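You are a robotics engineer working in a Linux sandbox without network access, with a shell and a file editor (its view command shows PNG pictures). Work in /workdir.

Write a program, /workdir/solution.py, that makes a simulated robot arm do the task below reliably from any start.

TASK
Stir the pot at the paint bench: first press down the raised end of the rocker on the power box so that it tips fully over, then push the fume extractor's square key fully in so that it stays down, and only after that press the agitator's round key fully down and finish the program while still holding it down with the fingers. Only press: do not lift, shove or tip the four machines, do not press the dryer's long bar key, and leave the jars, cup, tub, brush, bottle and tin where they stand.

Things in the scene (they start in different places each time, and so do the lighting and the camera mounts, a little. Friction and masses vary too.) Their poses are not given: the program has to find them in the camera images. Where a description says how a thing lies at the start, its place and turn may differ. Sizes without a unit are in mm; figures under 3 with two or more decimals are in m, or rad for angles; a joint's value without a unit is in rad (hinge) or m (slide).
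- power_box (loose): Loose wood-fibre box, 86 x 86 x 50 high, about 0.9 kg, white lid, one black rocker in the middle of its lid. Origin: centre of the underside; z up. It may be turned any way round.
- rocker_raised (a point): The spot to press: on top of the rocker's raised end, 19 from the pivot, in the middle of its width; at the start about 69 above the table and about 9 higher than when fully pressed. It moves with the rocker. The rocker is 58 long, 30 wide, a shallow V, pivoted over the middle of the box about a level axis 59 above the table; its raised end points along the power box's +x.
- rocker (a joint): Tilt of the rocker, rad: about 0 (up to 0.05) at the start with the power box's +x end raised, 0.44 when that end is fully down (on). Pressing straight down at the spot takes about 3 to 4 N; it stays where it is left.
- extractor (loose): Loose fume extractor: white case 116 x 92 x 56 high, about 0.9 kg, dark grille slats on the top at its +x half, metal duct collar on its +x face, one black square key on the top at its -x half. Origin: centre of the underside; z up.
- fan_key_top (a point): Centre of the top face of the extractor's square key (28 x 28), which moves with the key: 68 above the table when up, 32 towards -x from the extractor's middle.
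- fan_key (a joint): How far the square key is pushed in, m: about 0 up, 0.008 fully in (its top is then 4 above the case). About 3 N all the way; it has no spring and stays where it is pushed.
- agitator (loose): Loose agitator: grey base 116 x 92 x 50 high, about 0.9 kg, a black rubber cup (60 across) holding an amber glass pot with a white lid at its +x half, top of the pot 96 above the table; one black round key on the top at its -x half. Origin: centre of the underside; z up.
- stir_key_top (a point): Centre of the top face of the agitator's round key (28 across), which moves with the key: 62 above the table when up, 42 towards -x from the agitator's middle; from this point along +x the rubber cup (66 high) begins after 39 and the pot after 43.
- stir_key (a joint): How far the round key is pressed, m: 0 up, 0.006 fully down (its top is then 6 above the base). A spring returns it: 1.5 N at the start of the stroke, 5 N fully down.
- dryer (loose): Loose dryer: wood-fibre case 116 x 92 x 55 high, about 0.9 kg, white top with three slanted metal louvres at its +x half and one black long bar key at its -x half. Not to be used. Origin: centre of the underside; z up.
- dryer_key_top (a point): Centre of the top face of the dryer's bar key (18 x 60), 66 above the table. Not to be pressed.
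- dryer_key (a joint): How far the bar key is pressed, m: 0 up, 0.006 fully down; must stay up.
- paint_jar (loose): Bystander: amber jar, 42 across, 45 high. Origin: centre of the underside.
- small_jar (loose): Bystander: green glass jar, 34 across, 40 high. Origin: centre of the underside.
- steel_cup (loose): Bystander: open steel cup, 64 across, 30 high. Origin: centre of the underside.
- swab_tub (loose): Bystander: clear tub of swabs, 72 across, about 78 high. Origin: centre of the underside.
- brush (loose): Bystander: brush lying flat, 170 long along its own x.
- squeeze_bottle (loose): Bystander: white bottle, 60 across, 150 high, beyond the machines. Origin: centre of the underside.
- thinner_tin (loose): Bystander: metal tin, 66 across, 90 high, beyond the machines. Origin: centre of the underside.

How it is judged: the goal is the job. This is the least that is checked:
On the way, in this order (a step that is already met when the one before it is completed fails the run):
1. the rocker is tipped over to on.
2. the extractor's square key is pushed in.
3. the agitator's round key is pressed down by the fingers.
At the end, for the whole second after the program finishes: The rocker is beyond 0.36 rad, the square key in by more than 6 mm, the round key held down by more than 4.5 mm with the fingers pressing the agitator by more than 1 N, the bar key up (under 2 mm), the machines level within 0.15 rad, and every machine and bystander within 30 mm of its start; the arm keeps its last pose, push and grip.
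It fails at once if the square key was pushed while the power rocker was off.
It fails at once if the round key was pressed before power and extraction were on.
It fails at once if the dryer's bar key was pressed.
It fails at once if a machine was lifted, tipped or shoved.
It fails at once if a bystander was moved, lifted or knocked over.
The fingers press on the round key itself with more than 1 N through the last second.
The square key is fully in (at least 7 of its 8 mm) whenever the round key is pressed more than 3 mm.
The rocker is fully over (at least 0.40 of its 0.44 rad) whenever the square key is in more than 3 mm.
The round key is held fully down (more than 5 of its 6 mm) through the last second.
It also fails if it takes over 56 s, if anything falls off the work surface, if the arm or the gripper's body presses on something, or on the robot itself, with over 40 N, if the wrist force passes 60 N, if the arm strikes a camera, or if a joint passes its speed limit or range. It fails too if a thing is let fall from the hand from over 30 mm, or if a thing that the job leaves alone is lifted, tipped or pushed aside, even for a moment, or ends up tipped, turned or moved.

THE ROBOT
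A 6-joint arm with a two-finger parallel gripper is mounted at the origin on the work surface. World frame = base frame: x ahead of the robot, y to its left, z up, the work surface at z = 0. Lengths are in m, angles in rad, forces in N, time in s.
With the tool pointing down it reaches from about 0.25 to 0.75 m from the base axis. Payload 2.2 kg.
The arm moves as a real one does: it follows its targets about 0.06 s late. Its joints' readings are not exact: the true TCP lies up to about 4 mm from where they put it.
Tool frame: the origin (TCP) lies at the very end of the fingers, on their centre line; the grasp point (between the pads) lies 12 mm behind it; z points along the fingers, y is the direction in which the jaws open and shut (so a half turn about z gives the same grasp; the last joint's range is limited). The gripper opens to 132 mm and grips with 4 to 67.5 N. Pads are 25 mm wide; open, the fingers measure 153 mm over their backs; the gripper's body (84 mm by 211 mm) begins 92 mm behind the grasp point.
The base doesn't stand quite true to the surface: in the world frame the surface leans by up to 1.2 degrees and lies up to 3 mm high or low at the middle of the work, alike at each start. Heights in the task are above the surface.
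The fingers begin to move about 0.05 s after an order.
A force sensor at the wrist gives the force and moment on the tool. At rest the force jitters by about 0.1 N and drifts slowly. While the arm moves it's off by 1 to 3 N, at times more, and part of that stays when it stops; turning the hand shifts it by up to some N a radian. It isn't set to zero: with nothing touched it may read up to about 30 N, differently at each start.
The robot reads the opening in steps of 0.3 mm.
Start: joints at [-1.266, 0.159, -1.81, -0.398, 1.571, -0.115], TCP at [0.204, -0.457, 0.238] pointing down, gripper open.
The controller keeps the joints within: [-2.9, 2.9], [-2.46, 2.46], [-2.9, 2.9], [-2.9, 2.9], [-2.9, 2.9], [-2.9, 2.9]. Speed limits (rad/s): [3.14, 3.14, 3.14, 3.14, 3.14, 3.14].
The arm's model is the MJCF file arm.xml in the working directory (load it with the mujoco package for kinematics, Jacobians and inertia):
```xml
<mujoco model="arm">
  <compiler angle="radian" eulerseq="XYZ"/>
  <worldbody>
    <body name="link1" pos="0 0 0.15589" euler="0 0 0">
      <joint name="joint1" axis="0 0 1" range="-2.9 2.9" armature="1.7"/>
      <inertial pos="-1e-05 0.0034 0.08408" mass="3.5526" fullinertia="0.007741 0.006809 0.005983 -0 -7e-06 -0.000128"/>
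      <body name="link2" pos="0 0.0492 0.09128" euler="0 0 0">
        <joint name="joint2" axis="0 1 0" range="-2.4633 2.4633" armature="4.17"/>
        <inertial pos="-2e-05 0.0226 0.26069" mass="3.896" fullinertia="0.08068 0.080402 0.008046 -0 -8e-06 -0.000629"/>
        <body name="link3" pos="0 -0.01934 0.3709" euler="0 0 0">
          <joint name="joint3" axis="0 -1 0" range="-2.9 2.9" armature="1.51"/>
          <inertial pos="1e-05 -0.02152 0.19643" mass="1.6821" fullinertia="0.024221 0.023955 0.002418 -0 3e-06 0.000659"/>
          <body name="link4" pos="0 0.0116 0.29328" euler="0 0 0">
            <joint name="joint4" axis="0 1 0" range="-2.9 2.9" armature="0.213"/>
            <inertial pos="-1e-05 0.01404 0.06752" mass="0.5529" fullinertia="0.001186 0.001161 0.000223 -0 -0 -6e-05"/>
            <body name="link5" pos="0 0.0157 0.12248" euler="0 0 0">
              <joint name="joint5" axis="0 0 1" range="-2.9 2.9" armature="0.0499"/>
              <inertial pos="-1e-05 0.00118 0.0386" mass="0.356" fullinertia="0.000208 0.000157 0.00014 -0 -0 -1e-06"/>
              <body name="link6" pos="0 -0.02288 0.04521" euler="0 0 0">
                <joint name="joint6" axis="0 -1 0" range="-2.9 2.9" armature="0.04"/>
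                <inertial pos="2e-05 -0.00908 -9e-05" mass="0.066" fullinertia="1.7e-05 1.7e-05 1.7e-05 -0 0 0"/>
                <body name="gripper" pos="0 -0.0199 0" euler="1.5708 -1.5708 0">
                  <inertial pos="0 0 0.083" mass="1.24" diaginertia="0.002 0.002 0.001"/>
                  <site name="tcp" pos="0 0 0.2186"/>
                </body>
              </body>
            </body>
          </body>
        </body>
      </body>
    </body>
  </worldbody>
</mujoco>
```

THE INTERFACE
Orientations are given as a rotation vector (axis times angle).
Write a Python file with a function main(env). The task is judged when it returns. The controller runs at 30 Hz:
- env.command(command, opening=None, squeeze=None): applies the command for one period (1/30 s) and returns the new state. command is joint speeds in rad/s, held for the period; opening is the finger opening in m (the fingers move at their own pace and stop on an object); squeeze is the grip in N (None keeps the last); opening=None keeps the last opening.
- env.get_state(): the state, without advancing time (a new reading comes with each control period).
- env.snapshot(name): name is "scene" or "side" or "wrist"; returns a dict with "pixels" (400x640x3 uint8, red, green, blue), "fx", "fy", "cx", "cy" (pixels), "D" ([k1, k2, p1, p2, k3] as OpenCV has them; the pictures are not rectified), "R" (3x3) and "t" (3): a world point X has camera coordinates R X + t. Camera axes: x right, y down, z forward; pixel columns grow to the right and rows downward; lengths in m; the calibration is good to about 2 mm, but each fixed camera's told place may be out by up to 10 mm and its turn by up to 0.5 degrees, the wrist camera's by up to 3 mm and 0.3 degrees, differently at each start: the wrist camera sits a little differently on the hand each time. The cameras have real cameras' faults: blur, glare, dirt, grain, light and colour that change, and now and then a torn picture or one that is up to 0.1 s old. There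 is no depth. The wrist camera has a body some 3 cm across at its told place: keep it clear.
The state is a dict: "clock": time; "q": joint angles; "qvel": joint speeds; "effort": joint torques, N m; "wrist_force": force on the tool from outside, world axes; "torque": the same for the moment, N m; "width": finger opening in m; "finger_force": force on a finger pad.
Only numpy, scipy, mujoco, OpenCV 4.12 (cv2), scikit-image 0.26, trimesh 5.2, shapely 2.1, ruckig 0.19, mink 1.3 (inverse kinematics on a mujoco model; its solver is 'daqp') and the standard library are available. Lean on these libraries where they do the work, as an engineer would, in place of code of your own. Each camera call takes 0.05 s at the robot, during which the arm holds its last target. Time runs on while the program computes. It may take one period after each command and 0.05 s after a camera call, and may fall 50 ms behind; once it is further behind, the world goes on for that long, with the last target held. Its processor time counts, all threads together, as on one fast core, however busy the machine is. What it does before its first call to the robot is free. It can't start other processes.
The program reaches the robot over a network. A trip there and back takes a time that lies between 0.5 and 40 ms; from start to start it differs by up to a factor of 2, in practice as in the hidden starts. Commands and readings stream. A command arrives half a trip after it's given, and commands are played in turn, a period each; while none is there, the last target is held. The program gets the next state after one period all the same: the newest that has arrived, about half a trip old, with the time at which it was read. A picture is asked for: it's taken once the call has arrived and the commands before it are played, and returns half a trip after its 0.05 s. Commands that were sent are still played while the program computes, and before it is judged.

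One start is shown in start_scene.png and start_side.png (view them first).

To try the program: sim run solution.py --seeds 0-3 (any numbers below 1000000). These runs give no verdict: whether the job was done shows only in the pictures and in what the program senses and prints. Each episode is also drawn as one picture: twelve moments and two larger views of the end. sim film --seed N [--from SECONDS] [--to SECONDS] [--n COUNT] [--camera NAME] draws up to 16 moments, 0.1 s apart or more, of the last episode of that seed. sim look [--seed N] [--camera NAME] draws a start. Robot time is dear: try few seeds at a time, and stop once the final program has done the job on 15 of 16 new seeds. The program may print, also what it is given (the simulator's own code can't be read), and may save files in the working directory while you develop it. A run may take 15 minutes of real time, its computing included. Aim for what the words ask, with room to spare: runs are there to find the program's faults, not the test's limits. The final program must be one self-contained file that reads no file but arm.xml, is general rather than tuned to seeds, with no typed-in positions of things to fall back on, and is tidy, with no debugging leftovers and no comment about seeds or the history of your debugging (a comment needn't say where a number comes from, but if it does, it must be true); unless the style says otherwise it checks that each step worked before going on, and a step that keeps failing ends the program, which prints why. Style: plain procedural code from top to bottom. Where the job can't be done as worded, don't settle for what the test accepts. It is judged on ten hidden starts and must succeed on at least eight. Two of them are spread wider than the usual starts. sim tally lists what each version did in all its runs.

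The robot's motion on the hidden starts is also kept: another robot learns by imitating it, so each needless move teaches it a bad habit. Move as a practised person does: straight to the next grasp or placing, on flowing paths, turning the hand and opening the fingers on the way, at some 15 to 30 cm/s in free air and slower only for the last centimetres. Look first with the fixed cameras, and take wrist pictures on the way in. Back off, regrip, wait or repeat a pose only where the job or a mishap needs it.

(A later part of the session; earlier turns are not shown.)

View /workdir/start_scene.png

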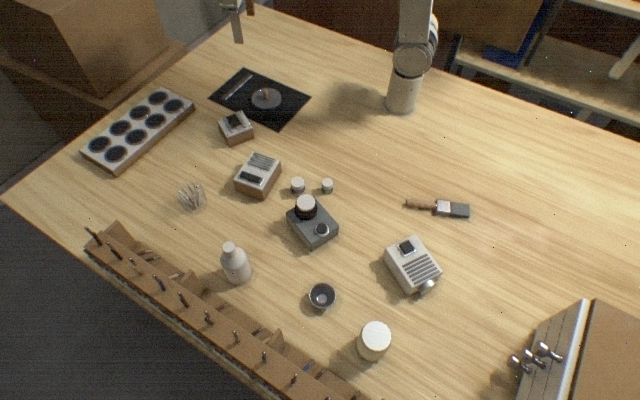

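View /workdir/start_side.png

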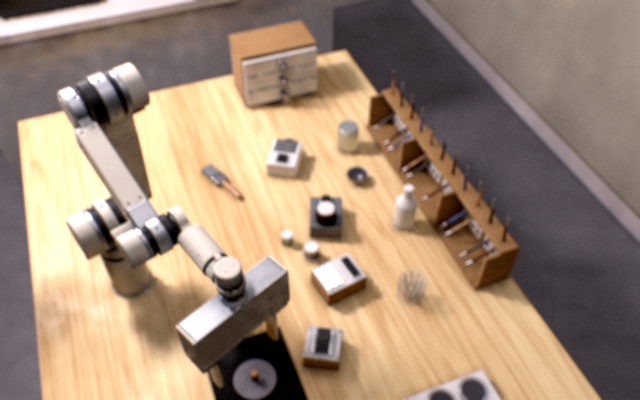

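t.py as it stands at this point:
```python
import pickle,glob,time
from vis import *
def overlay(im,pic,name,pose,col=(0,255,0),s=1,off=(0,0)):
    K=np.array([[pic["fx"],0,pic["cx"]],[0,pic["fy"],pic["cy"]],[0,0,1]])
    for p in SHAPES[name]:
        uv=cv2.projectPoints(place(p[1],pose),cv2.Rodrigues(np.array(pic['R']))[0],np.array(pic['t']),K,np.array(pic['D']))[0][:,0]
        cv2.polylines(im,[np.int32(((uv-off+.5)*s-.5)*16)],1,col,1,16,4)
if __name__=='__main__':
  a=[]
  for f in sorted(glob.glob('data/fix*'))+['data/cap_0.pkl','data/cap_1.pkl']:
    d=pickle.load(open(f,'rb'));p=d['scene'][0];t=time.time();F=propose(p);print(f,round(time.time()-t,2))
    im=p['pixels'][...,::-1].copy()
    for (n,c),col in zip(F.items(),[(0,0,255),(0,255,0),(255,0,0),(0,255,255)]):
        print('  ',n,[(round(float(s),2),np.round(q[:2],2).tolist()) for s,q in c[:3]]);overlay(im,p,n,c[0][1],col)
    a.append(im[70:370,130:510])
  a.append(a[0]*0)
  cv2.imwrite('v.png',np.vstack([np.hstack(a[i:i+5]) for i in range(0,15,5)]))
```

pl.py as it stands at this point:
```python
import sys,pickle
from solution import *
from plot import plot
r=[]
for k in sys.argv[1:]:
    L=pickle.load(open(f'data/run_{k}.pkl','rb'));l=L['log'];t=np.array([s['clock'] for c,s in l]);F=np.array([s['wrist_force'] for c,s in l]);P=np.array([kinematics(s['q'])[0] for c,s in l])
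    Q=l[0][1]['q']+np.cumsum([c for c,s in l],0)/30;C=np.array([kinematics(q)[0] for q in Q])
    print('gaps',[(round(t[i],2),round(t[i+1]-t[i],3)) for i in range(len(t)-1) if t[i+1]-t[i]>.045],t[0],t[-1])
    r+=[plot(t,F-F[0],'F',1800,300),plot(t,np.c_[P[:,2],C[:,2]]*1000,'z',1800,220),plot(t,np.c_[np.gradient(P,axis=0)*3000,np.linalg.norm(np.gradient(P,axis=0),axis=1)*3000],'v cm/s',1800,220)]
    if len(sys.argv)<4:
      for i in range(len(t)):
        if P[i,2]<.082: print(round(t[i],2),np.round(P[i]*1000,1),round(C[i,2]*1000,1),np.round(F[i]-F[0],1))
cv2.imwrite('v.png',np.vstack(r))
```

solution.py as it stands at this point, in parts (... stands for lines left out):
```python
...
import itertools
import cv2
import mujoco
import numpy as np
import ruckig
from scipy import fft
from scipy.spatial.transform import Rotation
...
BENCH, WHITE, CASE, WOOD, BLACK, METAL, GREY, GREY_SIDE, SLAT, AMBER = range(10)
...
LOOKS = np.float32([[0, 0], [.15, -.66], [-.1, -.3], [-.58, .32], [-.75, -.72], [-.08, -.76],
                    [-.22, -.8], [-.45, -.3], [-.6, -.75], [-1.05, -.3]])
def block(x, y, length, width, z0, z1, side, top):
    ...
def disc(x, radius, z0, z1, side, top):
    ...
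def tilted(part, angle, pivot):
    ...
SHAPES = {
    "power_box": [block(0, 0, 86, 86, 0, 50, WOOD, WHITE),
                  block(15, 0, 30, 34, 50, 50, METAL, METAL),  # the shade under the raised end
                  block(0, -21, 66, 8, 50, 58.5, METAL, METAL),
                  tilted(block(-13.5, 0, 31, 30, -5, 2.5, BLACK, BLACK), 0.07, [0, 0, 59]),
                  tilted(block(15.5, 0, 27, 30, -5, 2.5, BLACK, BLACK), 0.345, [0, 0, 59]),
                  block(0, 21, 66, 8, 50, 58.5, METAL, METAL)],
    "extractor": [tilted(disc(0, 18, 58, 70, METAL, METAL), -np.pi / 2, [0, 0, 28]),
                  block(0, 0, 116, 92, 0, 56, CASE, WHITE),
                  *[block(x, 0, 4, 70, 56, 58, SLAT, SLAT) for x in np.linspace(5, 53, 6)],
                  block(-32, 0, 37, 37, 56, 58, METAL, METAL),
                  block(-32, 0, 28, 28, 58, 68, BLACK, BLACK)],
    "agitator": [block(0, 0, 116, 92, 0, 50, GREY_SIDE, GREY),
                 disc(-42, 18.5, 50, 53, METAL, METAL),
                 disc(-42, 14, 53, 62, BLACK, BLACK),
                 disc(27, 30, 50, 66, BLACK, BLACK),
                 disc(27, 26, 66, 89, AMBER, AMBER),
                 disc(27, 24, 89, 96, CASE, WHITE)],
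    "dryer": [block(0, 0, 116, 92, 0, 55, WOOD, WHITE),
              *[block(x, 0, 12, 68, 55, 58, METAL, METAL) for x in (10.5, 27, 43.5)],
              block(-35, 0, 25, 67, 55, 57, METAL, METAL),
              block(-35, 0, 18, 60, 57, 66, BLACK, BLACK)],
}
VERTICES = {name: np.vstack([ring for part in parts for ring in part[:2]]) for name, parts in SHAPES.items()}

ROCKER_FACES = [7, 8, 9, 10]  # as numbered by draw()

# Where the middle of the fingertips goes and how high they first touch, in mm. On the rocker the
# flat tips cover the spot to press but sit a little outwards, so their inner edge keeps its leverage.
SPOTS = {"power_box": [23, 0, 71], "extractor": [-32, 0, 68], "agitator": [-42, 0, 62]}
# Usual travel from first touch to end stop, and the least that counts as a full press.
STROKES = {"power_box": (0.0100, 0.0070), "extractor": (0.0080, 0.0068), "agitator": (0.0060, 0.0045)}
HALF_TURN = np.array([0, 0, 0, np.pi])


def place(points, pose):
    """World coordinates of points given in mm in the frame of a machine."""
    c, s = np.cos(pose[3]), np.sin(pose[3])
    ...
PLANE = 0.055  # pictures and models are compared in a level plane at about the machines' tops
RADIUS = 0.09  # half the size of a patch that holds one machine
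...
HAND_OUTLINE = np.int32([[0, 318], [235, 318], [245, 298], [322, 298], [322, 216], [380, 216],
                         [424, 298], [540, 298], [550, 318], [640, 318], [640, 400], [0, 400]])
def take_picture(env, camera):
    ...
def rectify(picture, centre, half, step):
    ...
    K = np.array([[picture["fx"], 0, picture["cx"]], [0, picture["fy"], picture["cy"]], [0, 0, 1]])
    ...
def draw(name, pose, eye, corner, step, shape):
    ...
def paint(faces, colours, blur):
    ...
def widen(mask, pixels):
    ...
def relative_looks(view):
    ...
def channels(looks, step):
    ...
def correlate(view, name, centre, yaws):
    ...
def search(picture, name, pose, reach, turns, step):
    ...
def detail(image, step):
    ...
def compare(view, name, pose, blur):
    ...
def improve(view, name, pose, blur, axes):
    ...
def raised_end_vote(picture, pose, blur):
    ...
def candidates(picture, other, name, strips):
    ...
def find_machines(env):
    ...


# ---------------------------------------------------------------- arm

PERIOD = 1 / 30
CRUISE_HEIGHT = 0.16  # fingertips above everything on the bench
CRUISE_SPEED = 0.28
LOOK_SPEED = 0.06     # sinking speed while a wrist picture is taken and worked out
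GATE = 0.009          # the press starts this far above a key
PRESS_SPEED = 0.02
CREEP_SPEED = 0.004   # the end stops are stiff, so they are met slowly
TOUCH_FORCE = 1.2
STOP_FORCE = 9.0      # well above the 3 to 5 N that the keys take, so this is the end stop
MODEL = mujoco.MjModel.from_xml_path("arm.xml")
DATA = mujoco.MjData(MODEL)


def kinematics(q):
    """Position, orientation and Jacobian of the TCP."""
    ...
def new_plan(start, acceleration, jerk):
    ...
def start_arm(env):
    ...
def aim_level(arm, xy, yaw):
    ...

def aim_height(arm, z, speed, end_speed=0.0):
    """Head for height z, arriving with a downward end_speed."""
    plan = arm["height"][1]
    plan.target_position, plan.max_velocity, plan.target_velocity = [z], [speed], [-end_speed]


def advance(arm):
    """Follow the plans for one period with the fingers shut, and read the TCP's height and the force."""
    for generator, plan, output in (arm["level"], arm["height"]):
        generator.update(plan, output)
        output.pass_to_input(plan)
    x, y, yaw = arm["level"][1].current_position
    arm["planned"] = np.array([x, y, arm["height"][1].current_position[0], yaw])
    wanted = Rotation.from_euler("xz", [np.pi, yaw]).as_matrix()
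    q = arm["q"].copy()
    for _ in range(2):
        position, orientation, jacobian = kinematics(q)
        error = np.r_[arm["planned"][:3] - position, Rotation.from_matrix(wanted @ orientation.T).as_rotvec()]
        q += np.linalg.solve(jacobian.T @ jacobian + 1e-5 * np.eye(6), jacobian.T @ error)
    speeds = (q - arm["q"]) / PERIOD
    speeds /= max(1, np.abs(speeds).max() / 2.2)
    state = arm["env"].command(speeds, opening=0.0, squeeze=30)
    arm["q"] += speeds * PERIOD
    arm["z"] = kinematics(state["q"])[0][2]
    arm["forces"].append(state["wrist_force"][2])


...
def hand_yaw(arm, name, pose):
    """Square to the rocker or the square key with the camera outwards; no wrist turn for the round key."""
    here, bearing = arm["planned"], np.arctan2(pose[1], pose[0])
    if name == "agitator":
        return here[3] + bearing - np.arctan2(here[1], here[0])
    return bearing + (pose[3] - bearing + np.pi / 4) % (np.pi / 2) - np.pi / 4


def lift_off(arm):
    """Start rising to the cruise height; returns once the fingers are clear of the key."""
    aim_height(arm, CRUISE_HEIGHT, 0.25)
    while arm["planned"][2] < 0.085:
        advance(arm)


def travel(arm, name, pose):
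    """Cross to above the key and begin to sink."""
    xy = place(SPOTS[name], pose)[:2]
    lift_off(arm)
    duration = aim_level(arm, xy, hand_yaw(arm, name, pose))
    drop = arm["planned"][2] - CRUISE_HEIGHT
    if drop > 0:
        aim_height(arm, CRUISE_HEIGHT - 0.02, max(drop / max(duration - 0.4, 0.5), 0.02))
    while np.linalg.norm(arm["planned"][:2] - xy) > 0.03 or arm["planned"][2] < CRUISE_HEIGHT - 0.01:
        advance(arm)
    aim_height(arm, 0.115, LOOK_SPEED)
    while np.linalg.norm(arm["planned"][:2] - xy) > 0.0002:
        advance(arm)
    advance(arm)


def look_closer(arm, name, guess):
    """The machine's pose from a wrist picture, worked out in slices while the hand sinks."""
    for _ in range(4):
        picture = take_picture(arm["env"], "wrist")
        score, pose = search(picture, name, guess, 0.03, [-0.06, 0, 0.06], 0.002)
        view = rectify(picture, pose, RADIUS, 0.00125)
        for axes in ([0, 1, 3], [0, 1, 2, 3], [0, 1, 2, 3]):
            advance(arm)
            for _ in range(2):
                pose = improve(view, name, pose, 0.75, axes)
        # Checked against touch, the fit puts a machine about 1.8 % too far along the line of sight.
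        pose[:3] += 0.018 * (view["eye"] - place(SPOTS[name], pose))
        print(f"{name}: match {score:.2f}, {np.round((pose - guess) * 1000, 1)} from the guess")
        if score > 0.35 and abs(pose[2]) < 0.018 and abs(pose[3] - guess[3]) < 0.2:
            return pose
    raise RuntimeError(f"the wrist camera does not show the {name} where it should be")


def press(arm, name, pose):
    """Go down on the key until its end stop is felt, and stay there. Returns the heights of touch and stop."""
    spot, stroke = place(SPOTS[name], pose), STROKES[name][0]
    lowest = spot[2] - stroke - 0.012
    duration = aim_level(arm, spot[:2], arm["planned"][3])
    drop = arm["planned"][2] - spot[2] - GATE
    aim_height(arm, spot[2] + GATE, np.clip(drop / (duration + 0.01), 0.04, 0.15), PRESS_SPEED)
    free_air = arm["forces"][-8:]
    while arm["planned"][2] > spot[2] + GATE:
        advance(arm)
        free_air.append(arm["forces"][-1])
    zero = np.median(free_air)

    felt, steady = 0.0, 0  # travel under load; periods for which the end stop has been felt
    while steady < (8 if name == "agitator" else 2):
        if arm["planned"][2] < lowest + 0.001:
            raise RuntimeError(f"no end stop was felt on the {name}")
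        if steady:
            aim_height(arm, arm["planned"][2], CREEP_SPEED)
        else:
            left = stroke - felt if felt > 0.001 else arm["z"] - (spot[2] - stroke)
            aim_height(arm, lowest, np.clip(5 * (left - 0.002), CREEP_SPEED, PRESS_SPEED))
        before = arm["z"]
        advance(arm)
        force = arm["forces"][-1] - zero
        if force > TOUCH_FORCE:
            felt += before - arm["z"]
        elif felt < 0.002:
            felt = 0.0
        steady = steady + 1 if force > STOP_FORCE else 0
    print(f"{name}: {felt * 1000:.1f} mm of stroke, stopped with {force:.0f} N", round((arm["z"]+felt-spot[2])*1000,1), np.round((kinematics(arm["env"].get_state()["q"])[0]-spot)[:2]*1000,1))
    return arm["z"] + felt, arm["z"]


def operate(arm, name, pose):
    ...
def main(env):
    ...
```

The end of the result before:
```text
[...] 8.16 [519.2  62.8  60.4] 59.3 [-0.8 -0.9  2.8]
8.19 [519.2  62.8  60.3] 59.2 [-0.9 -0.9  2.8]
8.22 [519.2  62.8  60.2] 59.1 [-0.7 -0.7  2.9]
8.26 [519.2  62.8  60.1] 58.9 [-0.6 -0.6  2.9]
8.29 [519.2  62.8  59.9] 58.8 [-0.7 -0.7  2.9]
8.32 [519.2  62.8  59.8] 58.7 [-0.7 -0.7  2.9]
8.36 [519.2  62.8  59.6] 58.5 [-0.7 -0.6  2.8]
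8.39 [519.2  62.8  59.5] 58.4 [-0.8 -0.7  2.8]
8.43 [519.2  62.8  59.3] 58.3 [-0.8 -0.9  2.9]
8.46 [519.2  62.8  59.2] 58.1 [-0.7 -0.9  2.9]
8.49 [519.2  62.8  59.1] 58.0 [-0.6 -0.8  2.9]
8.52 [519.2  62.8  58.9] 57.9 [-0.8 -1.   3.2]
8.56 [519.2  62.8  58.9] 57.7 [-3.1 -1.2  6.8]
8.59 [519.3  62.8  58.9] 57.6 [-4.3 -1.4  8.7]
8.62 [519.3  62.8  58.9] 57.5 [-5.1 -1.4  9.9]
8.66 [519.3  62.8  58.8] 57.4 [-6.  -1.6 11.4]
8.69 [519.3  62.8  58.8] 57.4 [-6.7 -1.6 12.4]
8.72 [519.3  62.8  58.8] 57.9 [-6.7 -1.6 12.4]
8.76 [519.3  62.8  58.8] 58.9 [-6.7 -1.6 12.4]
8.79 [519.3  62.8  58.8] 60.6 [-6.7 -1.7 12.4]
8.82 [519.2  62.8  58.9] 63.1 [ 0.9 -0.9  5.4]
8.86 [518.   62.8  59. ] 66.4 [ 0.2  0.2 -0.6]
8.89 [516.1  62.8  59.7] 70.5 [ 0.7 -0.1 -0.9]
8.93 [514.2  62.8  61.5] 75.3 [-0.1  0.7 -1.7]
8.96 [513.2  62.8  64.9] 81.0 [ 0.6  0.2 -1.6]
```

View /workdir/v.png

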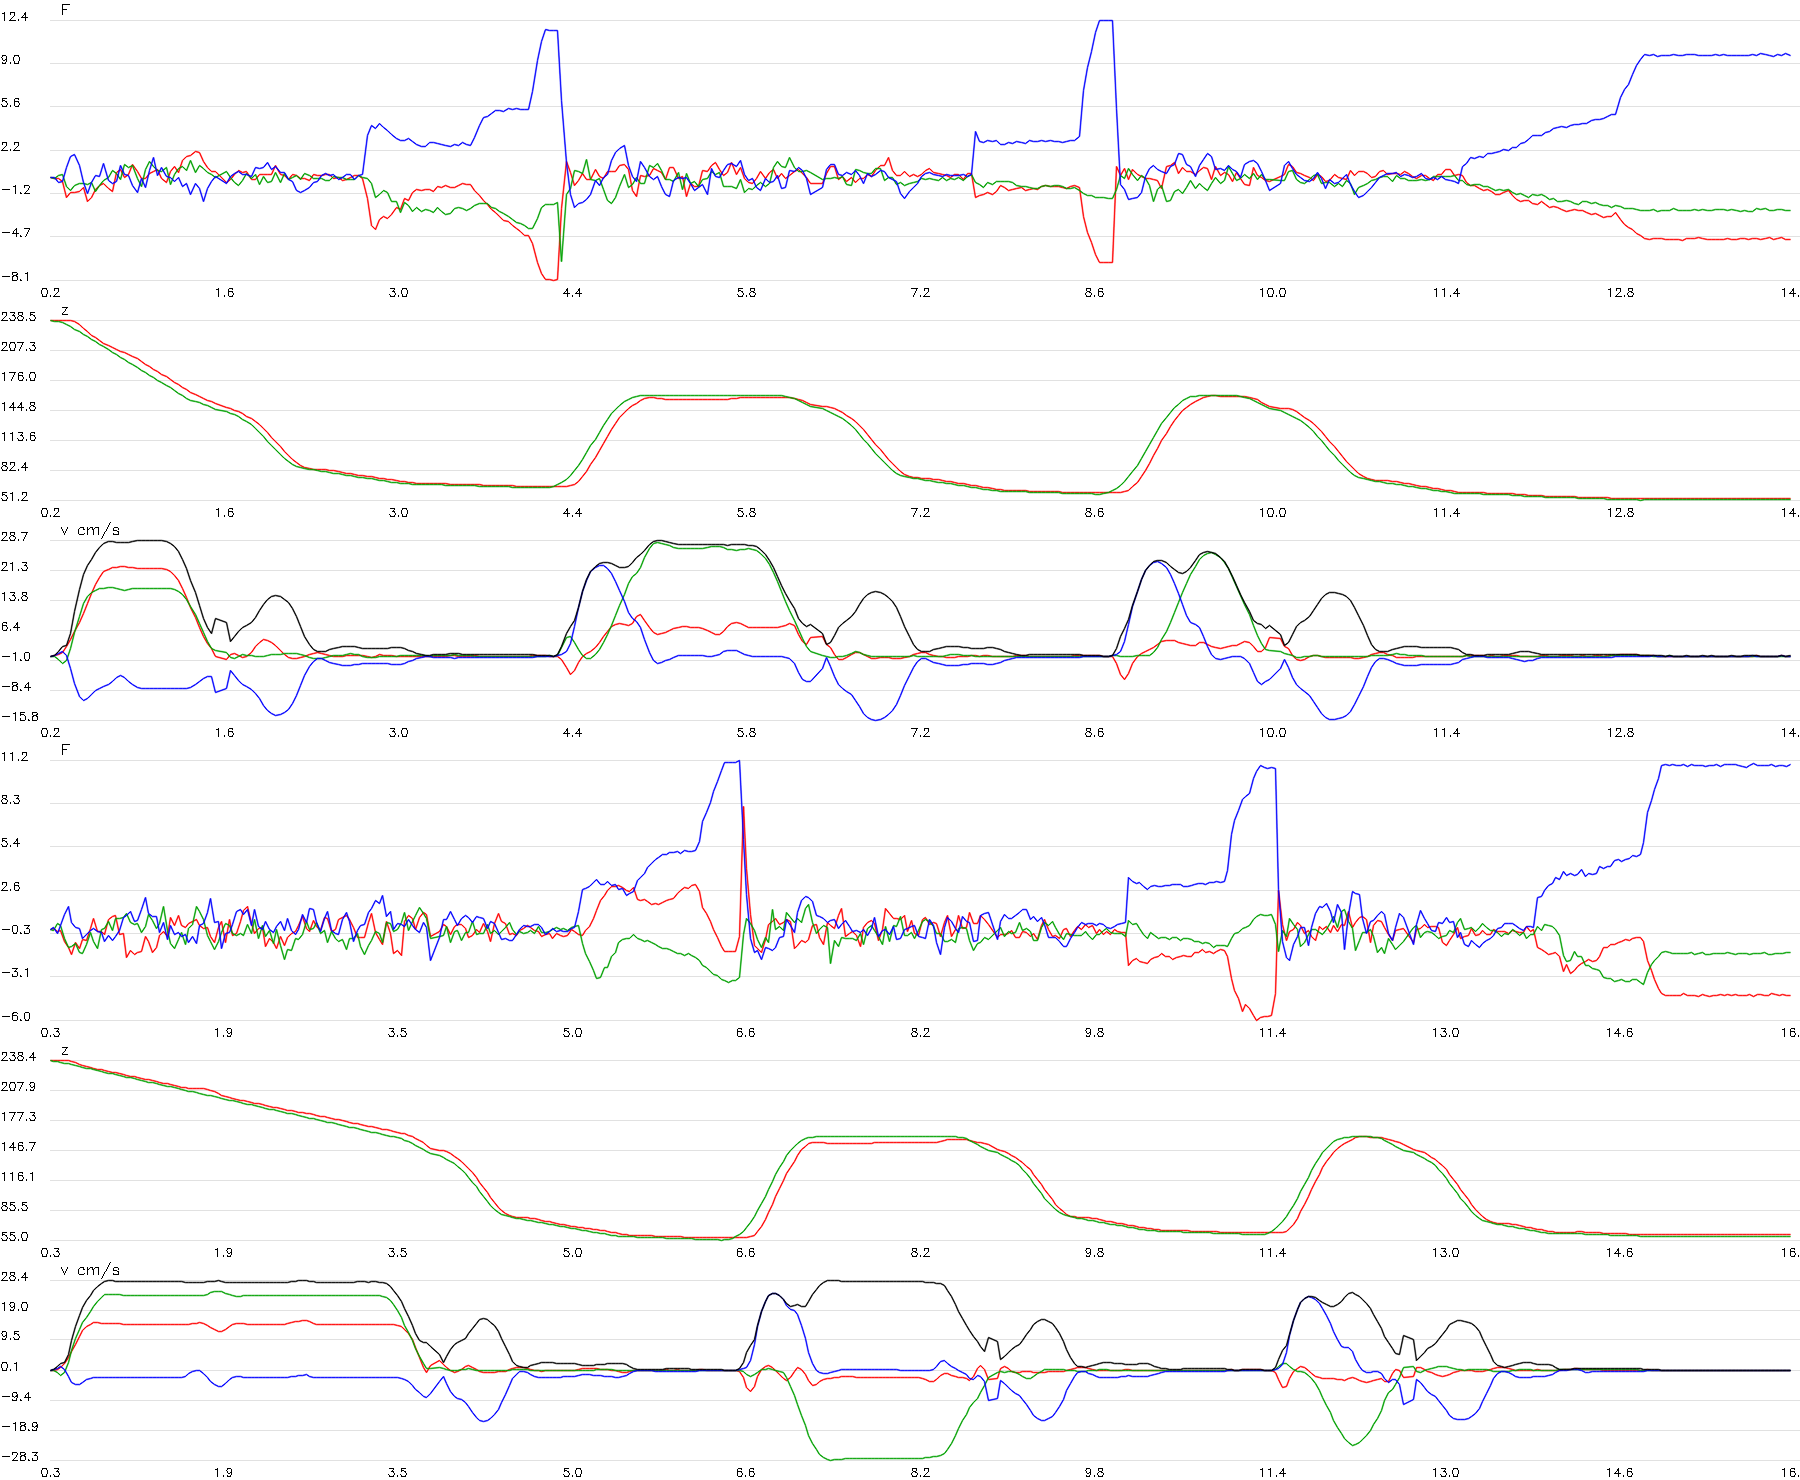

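```bash
cd /workdir; python - <<'E'
s=open('solution.py').read()
def rep(a,b):
    global s
    assert a in s,a
    s=s.replace(a,b)
rep('[23, 0, 71]','[24, 0, 71]')
rep('(0.0080, 0.0068)','(0.0080, 0.0065)')
rep('(0.0100, 0.0070)','(0.0105, 0.0070)')
rep('LOOK_SPEED = 0.06 ','LOOK_SPEED = 0.05 ')
rep('GATE = 0.009','GATE = 0.011')
rep('PRESS_SPEED = 0.02\n','PRESS_SPEED = 0.022\n')
rep('CREEP_SPEED = 0.004','CREEP_SPEED = 0.005')
rep('STOP_FORCE = 9.0 ','STOP_FORCE = 10.0')
rep('5 * (left - 0.002)','5 * (left - 0.0012)')
open('solution.py','w').write(s)
E
cat > ov.py <<'E'
import sys,pickle
import solution as S
from solution import *
from t import overlay
import t; t.SHAPES=SHAPES
class Env:
    def __init__(s,L): s.P=[p for n,p,_ in L['pics']]
    def snapshot(s,n): return s.P.pop(0)
S.advance=lambda a:None
rows=[]
for k in sys.argv[1:]:
    L=pickle.load(open(f'data/run_{k}.pkl','rb'));e=Env(L);P=find_machines(e);r=[];off=np.zeros(4)
    for n in SPOTS:
        if not e.P: r.append(np.zeros((400,400,3),'uint8'));continue
        p=e.P[0];q=look_closer({'env':e},n,P[n]+off);off[:2]=(q-P[n])[:2]
        im=p['pixels'][...,::-1].copy()
        if im.mean()<70: im=(255*(im/255.)**.6).astype('uint8')
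        cv2.polylines(im,[HAND_OUTLINE],1,(255,0,0));im=cv2.resize(im[60:327,205:472],(400,400),interpolation=cv2.INTER_CUBIC);overlay(im,p,n,q,(0,255,0),400/267,(205,60));r.append(im)
    rows.append(np.vstack(r))
cv2.imwrite('v.png',np.hstack(rows))
E
cat solution.py wrap.txt > dev.py; sim run dev.py --seeds 0-2 | tee o.txt; python ov.py 26664 33585 $(grep key\ [0-9] o.txt | awk '{print $2}') >/dev/null
```

View /workdir/v.png

View /workdir/pics/film_20_5.png

```text
seed 0: ran (18.07 s, 0.14 s of it while the program computed)
  peaks (forces smoothed over 0.04 s; joint_speed as a share of its limit): {'wrist_N': 15.51, 'joint_speed': 0.19}
  printed:
    seen: power_box 0.76, extractor 0.69, agitator 0.76, dryer 0.78
    the rocker's raised end is told by a margin of 1.62
    power_box: match 0.59, [7.7 2.3 5.6 1.1] from the guess
    power_box: 10.9 mm of stroke, stopped with 12 N -3.7 [1.8 0.1]
    extractor: match 0.71, [ 0.5  0.4  7.1 -2.5] from the guess
    extractor: 7.7 mm of stroke, stopped with 12 N -1.4 [ 0.4 -1. ]
    agitator: match 0.58, [-0.8  4.  -0.9 13. ] from the guess
    agitator: 6.0 mm of stroke, stopped with 11 N -3.1 [1.6 0.7]
    done: power on, extraction on, holding the agitator's key
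    key 30067
seed 1: ran (15.17 s, 0.14 s of it while the program computed)
  peaks (forces smoothed over 0.04 s; joint_speed as a share of its limit): {'wrist_N': 16.52, 'joint_speed': 0.29}
  printed:
    seen: power_box 0.80, extractor 0.69, agitator 0.79, dryer 0.75
    the rocker's raised end is told by a margin of 1.46
    power_box: match 0.71, [-5.1  1.1  5.5 21.2] from the guess
    power_box: 10.6 mm of stroke, stopped with 12 N 0.4 [ 0.9 -0.4]
    extractor: match 0.71, [-0.7  6.4  0.1 16.8] from the guess
    extractor: 8.2 mm of stroke, stopped with 11 N -1.8 [1. 0.]
    agitator: match 0.73, [  3.9  -0.6  -0.7 -73.1] from the guess
    agitator: 6.3 mm of stroke, stopped with 11 N 0.9 [ 2.  -0.3]
    done: power on, extraction on, holding the agitator's key
    key 27431
seed 2: ran (16.56 s, 0.16 s of it while the program computed)
  peaks (forces smoothed over 0.04 s; joint_speed as a share of its limit): {'wrist_N': 17.66, 'joint_speed': 0.27}
  printed:
    seen: power_box 0.77, extractor 0.60, agitator 0.73, dryer 0.63
    the rocker's raised end is told by a margin of 0.95
    power_box: match 0.72, [ -8.1 -11.8   2.4 -49.1] from the guess
    power_box: 10.6 mm of stroke, stopped with 12 N -0.7 [ 1.  -1.5]
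    extractor: match 0.63, [  1.4   0.4   0.6 -24.1] from the guess
    extractor: 8.4 mm of stroke, stopped with 13 N -1.3 [0.9 0. ]
    agitator: match 0.75, [ 0.3  5.4 -1.2 17.3] from the guess
    agitator: 5.9 mm of stroke, stopped with 11 N -4.3 [1.4 1.3]
    done: power on, extraction on, holding the agitator's key
    key 31898
seed 0 drawn, picture: /workdir/pics/film_23_0.png
seed 1 drawn, picture: /workdir/pics/film_23_1.png
seed 2 drawn, picture: /workdir/pics/film_23_2.png
3 run
```

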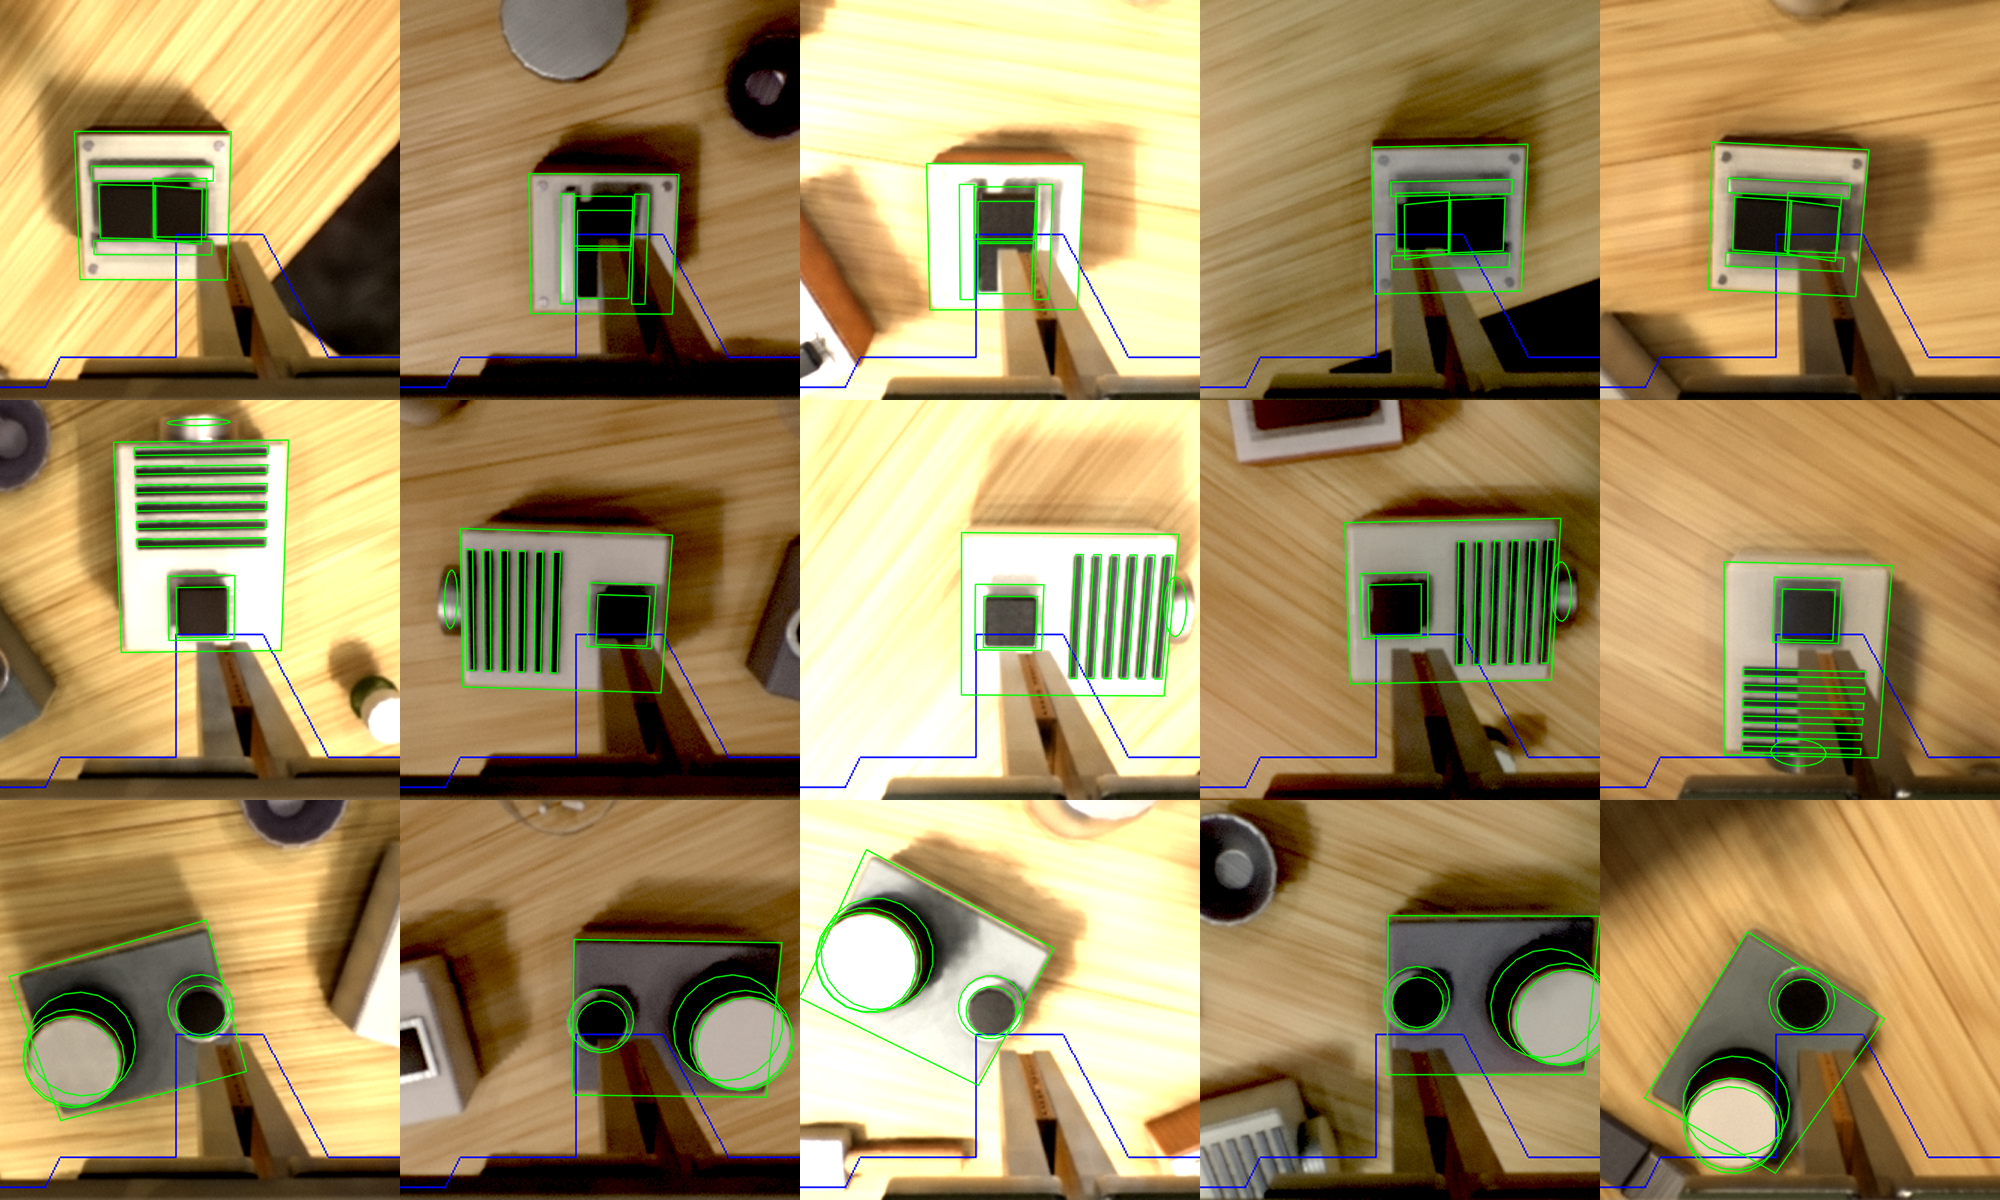

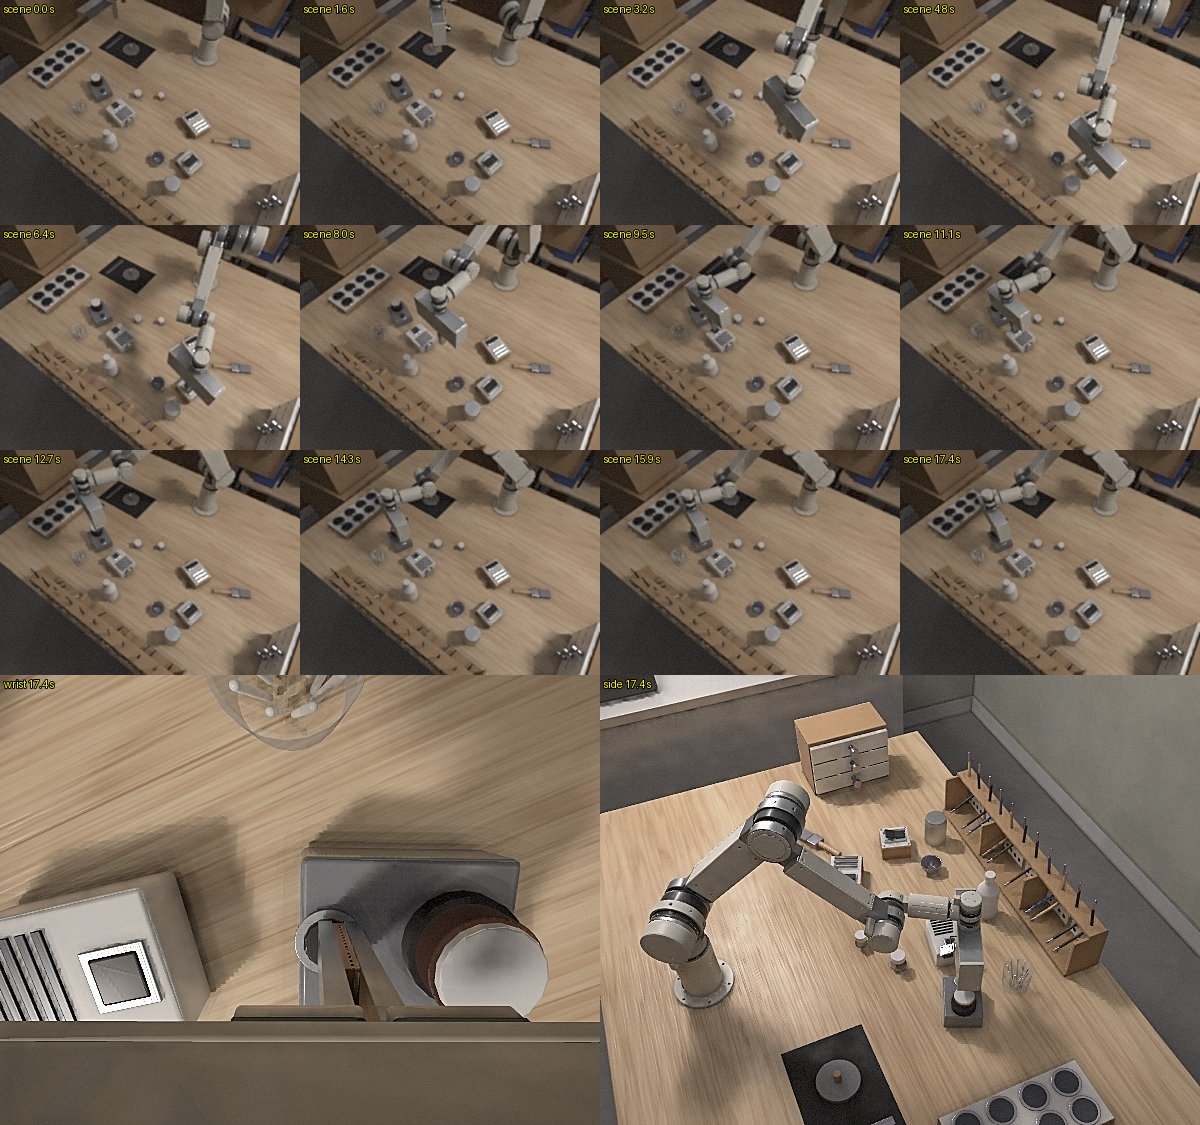

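```bash
cd /workdir; cat > t6.py <<'E'
import pickle,glob
from solution import *
np.set_printoptions(suppress=True,linewidth=200)
for f in sorted(glob.glob('data/run*')):
    L=pickle.load(open(f,'rb'));l=L['log']
    for n,p,i in L['pics'][2:]:
        P=np.array([kinematics(s['q'])[0] for c,s in l[i-5:i+2]]);print(f[-9:-4],np.round(np.linalg.norm((P-P[-1])[:,:2],axis=1)*1000,1),round(P[4,2],3))
W=[]
for f in sorted(glob.glob('data/fix*')+glob.glob('data/cap*')):
    d=pickle.load(open(f,'rb'))
    for c in ('scene','side','wrist'):
      if c in d:
        for b in d[c][1:]:
          a,b=(cv2.GaussianBlur(np.float32(x['pixels']).mean(2),(0,0),1.5) for x in (d[c][0],b));e=abs(a/a.mean()-b/b.mean()).mean(1);W.append((round(e.max()/np.median(e),1),round(e.max(),3),f,c))
print(sorted(W)[-5:],len(W))
E
python t6.py
```

```text
26664 [6.9 3.9 1.9 1.  0.8 0.  0. ] 0.151
26664 [10.5  7.3  5.3  4.1  3.2  0.9  0. ] 0.15
26664 [7.2 5.5 4.6 3.9 3.  0.8 0. ] 0.149
27431 [9.5 6.1 3.7 2.3 1.5 0.3 0. ] 0.153
27431 [10.   7.6  5.7  4.2  2.8  0.5  0. ] 0.15
27431 [9.4 6.5 4.5 3.5 3.  0.7 0. ] 0.149
30067 [8.4 5.  2.8 2.1 2.1 0.7 0. ] 0.15
30067 [8.4 5.3 2.8 1.4 1.  0.1 0. ] 0.153
30067 [7.  4.6 3.  2.2 2.1 0.8 0. ] 0.148
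31898 [6.7 4.3 3.4 3.3 2.6 0.7 0. ] 0.149
31898 [6.5 3.7 1.9 1.5 1.4 0.6 0. ] 0.151
31898 [6.1 3.6 1.8 1.  0.9 0.8 0. ] 0.149
33585 [5.7 3.  1.7 1.8 2.1 0.6 0. ] 0.148
33585 [9.7 6.5 4.  2.5 1.8 0.1 0. ] 0.152
33585 [5.2 2.9 1.5 1.5 1.5 0.1 0. ] 0.153
[(np.float32(2.1), np.float32(0.014), 'data/cap_0.pkl', 'wrist'), (np.float32(2.1), np.float32(0.024), 'data/fix_30949.pkl', 'scene'), (np.float32(2.1), np.float32(0.038), 'data/cap_1.pkl', 'wrist'), (np.float32(2.3), np.float32(0.008), 'data/fix_27272.pkl', 'scene'), (np.float32(2.5), np.float32(0.016), 'data/cap_0.pkl', 'wrist')] 36
```

```bash
cd /workdir; python - <<'E'
s=open('solution.py').read()
def rep(a,b):
    global s
    assert a in s,a
    s=s.replace(a,b)
rep('''        advance(arm)
    advance(arm)

''','''        advance(arm)
    for _ in range(6):  # the arm lags and a picture may be old, so let the sideways motion die out
        advance(arm)

''')
rep("xy) > 0.03 or","xy) > 0.02 or")
rep('''N", round((arm["z"]+felt-spot[2])*1000,1), np.round((kinematics(arm["env"].get_state()["q"])[0]-spot)[:2]*1000,1))''','N")')
rep('''        print(f"{name}: match {score:.2f}, {np.round((pose - guess) * 1000, 1)} from the guess")''','''        print(f"{name}: wrist match {score:.2f}, {np.linalg.norm((pose - guess)[:2]) * 1000:.0f} mm from the guess")''')
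rep("score > 0.35 and abs(pose[2]) < 0.018","score > 0.33 and abs(pose[2]) < 0.022")
rep('''    lift_off(arm)
''','''    aim_height(arm, CRUISE_HEIGHT, 0.25)
    while arm["planned"][2] < 0.085:
        advance(arm)
''')
a=s.index('def lift_off');b=s.index('def travel');s=s[:a]+s[b:]
rep('"""Cross to above the key and begin to sink."""','"""Lift off, cross to above the key and begin to sink."""')
rep('''    if drop > 0:
''','''    if drop > 0:  # starting from higher up, come down on the way
''')
open('solution.py','w').write(s)
E
cat > wrap2.txt <<'E'
_press=press
def press(arm,name,pose):
    r=_press(arm,name,pose);print('  dz',round((r[0]-place(SPOTS[name],pose)[2])*1000,1));arm['env'].snapshot('wrist');return r
E
cat solution.py wrap2.txt wrap.txt > dev.py; sim run dev.py --seeds 5-9 | tee o.txt | grep -v drawn; cat > pv.py <<'E'
import sys,pickle,cv2,numpy as np
r=[]
for k in sys.argv[1:]:
    L=pickle.load(open(f'data/run_{k}.pkl','rb'));c=[]
    for n,p,i in L['pics'][3::2]:
        im=p['pixels'][...,::-1]
        if im.mean()<90: im=(255*(im/255.)**.5).astype('uint8')
        c.append(cv2.resize(im[170:300,285:415],(390,390),interpolation=cv2.INTER_CUBIC))
    r.append(np.vstack(c[:3]))
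cv2.imwrite('v.png',np.hstack(r))
E
python pv.py $(grep key\ [0-9] o.txt | awk '{print $2}')
```

View /workdir/v.png

```text
seed 5: ran (17.57 s, 0.24 s of it while the program computed)
  peaks (forces smoothed over 0.04 s; joint_speed as a share of its limit): {'wrist_N': 13.41, 'joint_speed': 0.29}
  printed:
    seen: power_box 0.74, extractor 0.65, agitator 0.78, dryer 0.71
    the rocker's raised end is told by a margin of 0.84
    power_box: wrist match 0.45, 1 mm from the guess
    power_box: 10.9 mm of stroke, stopped with 11 N
      dz 2.4
    extractor: wrist match 0.70, 3 mm from the guess
    extractor: 8.0 mm of stroke, stopped with 11 N
      dz 1.8
    agitator: wrist match 0.68, 4 mm from the guess
    agitator: 6.5 mm of stroke, stopped with 11 N
      dz 3.1
    done: power on, extraction on, holding the agitator's key
    key 33585
seed 6: ran (18.02 s, 0.29 s of it while the program computed)
  peaks (forces smoothed over 0.04 s; joint_speed as a share of its limit): {'wrist_N': 19.07, 'joint_speed': 0.32}
  printed:
    seen: power_box 0.77, extractor 0.73, agitator 0.73, dryer 0.79
    the rocker's raised end is told by a margin of 1.10
    power_box: wrist match 0.70, 9 mm from the guess
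    power_box: 11.7 mm of stroke, stopped with 14 N
      dz -2.5
    extractor: wrist match 0.75, 3 mm from the guess
    extractor: 8.3 mm of stroke, stopped with 11 N
      dz -3.7
    agitator: wrist match 0.80, 4 mm from the guess
    agitator: 6.6 mm of stroke, stopped with 11 N
      dz -2.1
    done: power on, extraction on, holding the agitator's key
    key 28866
seed 7: ran (17.43 s, 0.3 s of it while the program computed)
  peaks (forces smoothed over 0.04 s; joint_speed as a share of its limit): {'wrist_N': 13.67, 'joint_speed': 0.31}
  printed:
    seen: power_box 0.78, extractor 0.72, agitator 0.70, dryer 0.73
    the rocker's raised end is told by a margin of 1.33
    power_box: wrist match 0.78, 9 mm from the guess
    power_box: 11.6 mm of stroke, stopped with 11 N
      dz -3.8
    extractor: wrist match 0.72, 3 mm from the guess
    extractor: 7.7 mm of stroke, stopped with 11 N
      dz -2.4
    agitator: wrist match 0.78, 2 mm from the guess
    agitator: 6.5 mm of stroke, stopped with 12 N
      dz -1.5
    done: power on, extraction on, holding the agitator's key
    key 30949
seed 8: ran (16.93 s, 0.31 s of it while the program computed)
  peaks (forces smoothed over 0.04 s; joint_speed as a share of its limit): {'wrist_N': 19.17, 'joint_speed': 0.34}
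  printed:
    seen: power_box 0.79, extractor 0.64, agitator 0.78, dryer 0.66
    the rocker's raised end is told by a margin of 1.28
    power_box: wrist match 0.72, 15 mm from the guess
    power_box: 10.8 mm of stroke, stopped with 13 N
      dz -2.5
    extractor: wrist match 0.74, 5 mm from the guess
    extractor: 8.3 mm of stroke, stopped with 10 N
      dz -0.4
    agitator: wrist match 0.78, 6 mm from the guess
    agitator: 6.4 mm of stroke, stopped with 11 N
      dz -2.7
    done: power on, extraction on, holding the agitator's key
    key 30415
seed 9: ran (17.15 s, 0.29 s of it while the program computed)
  peaks (forces smoothed over 0.04 s; joint_speed as a share of its limit): {'wrist_N': 17.16, 'joint_speed': 0.19}
  printed:
    seen: power_box 0.82, extractor 0.71, agitator 0.73, dryer 0.77
    the rocker's raised end is told by a margin of 1.56
    power_box: wrist match 0.82, 11 mm from the guess
    power_box: 10.4 mm of stroke, stopped with 11 N
      dz -4.8
    extractor: wrist match 0.71, 0 mm from the guess
    extractor: 8.4 mm of stroke, stopped with 12 N
      dz -0.8
    agitator: wrist match 0.74, 6 mm from the guess
    agitator: 6.3 mm of stroke, stopped with 11 N
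      dz -3.1
    done: power on, extraction on, holding the agitator's key
    key 30907
5 run
```

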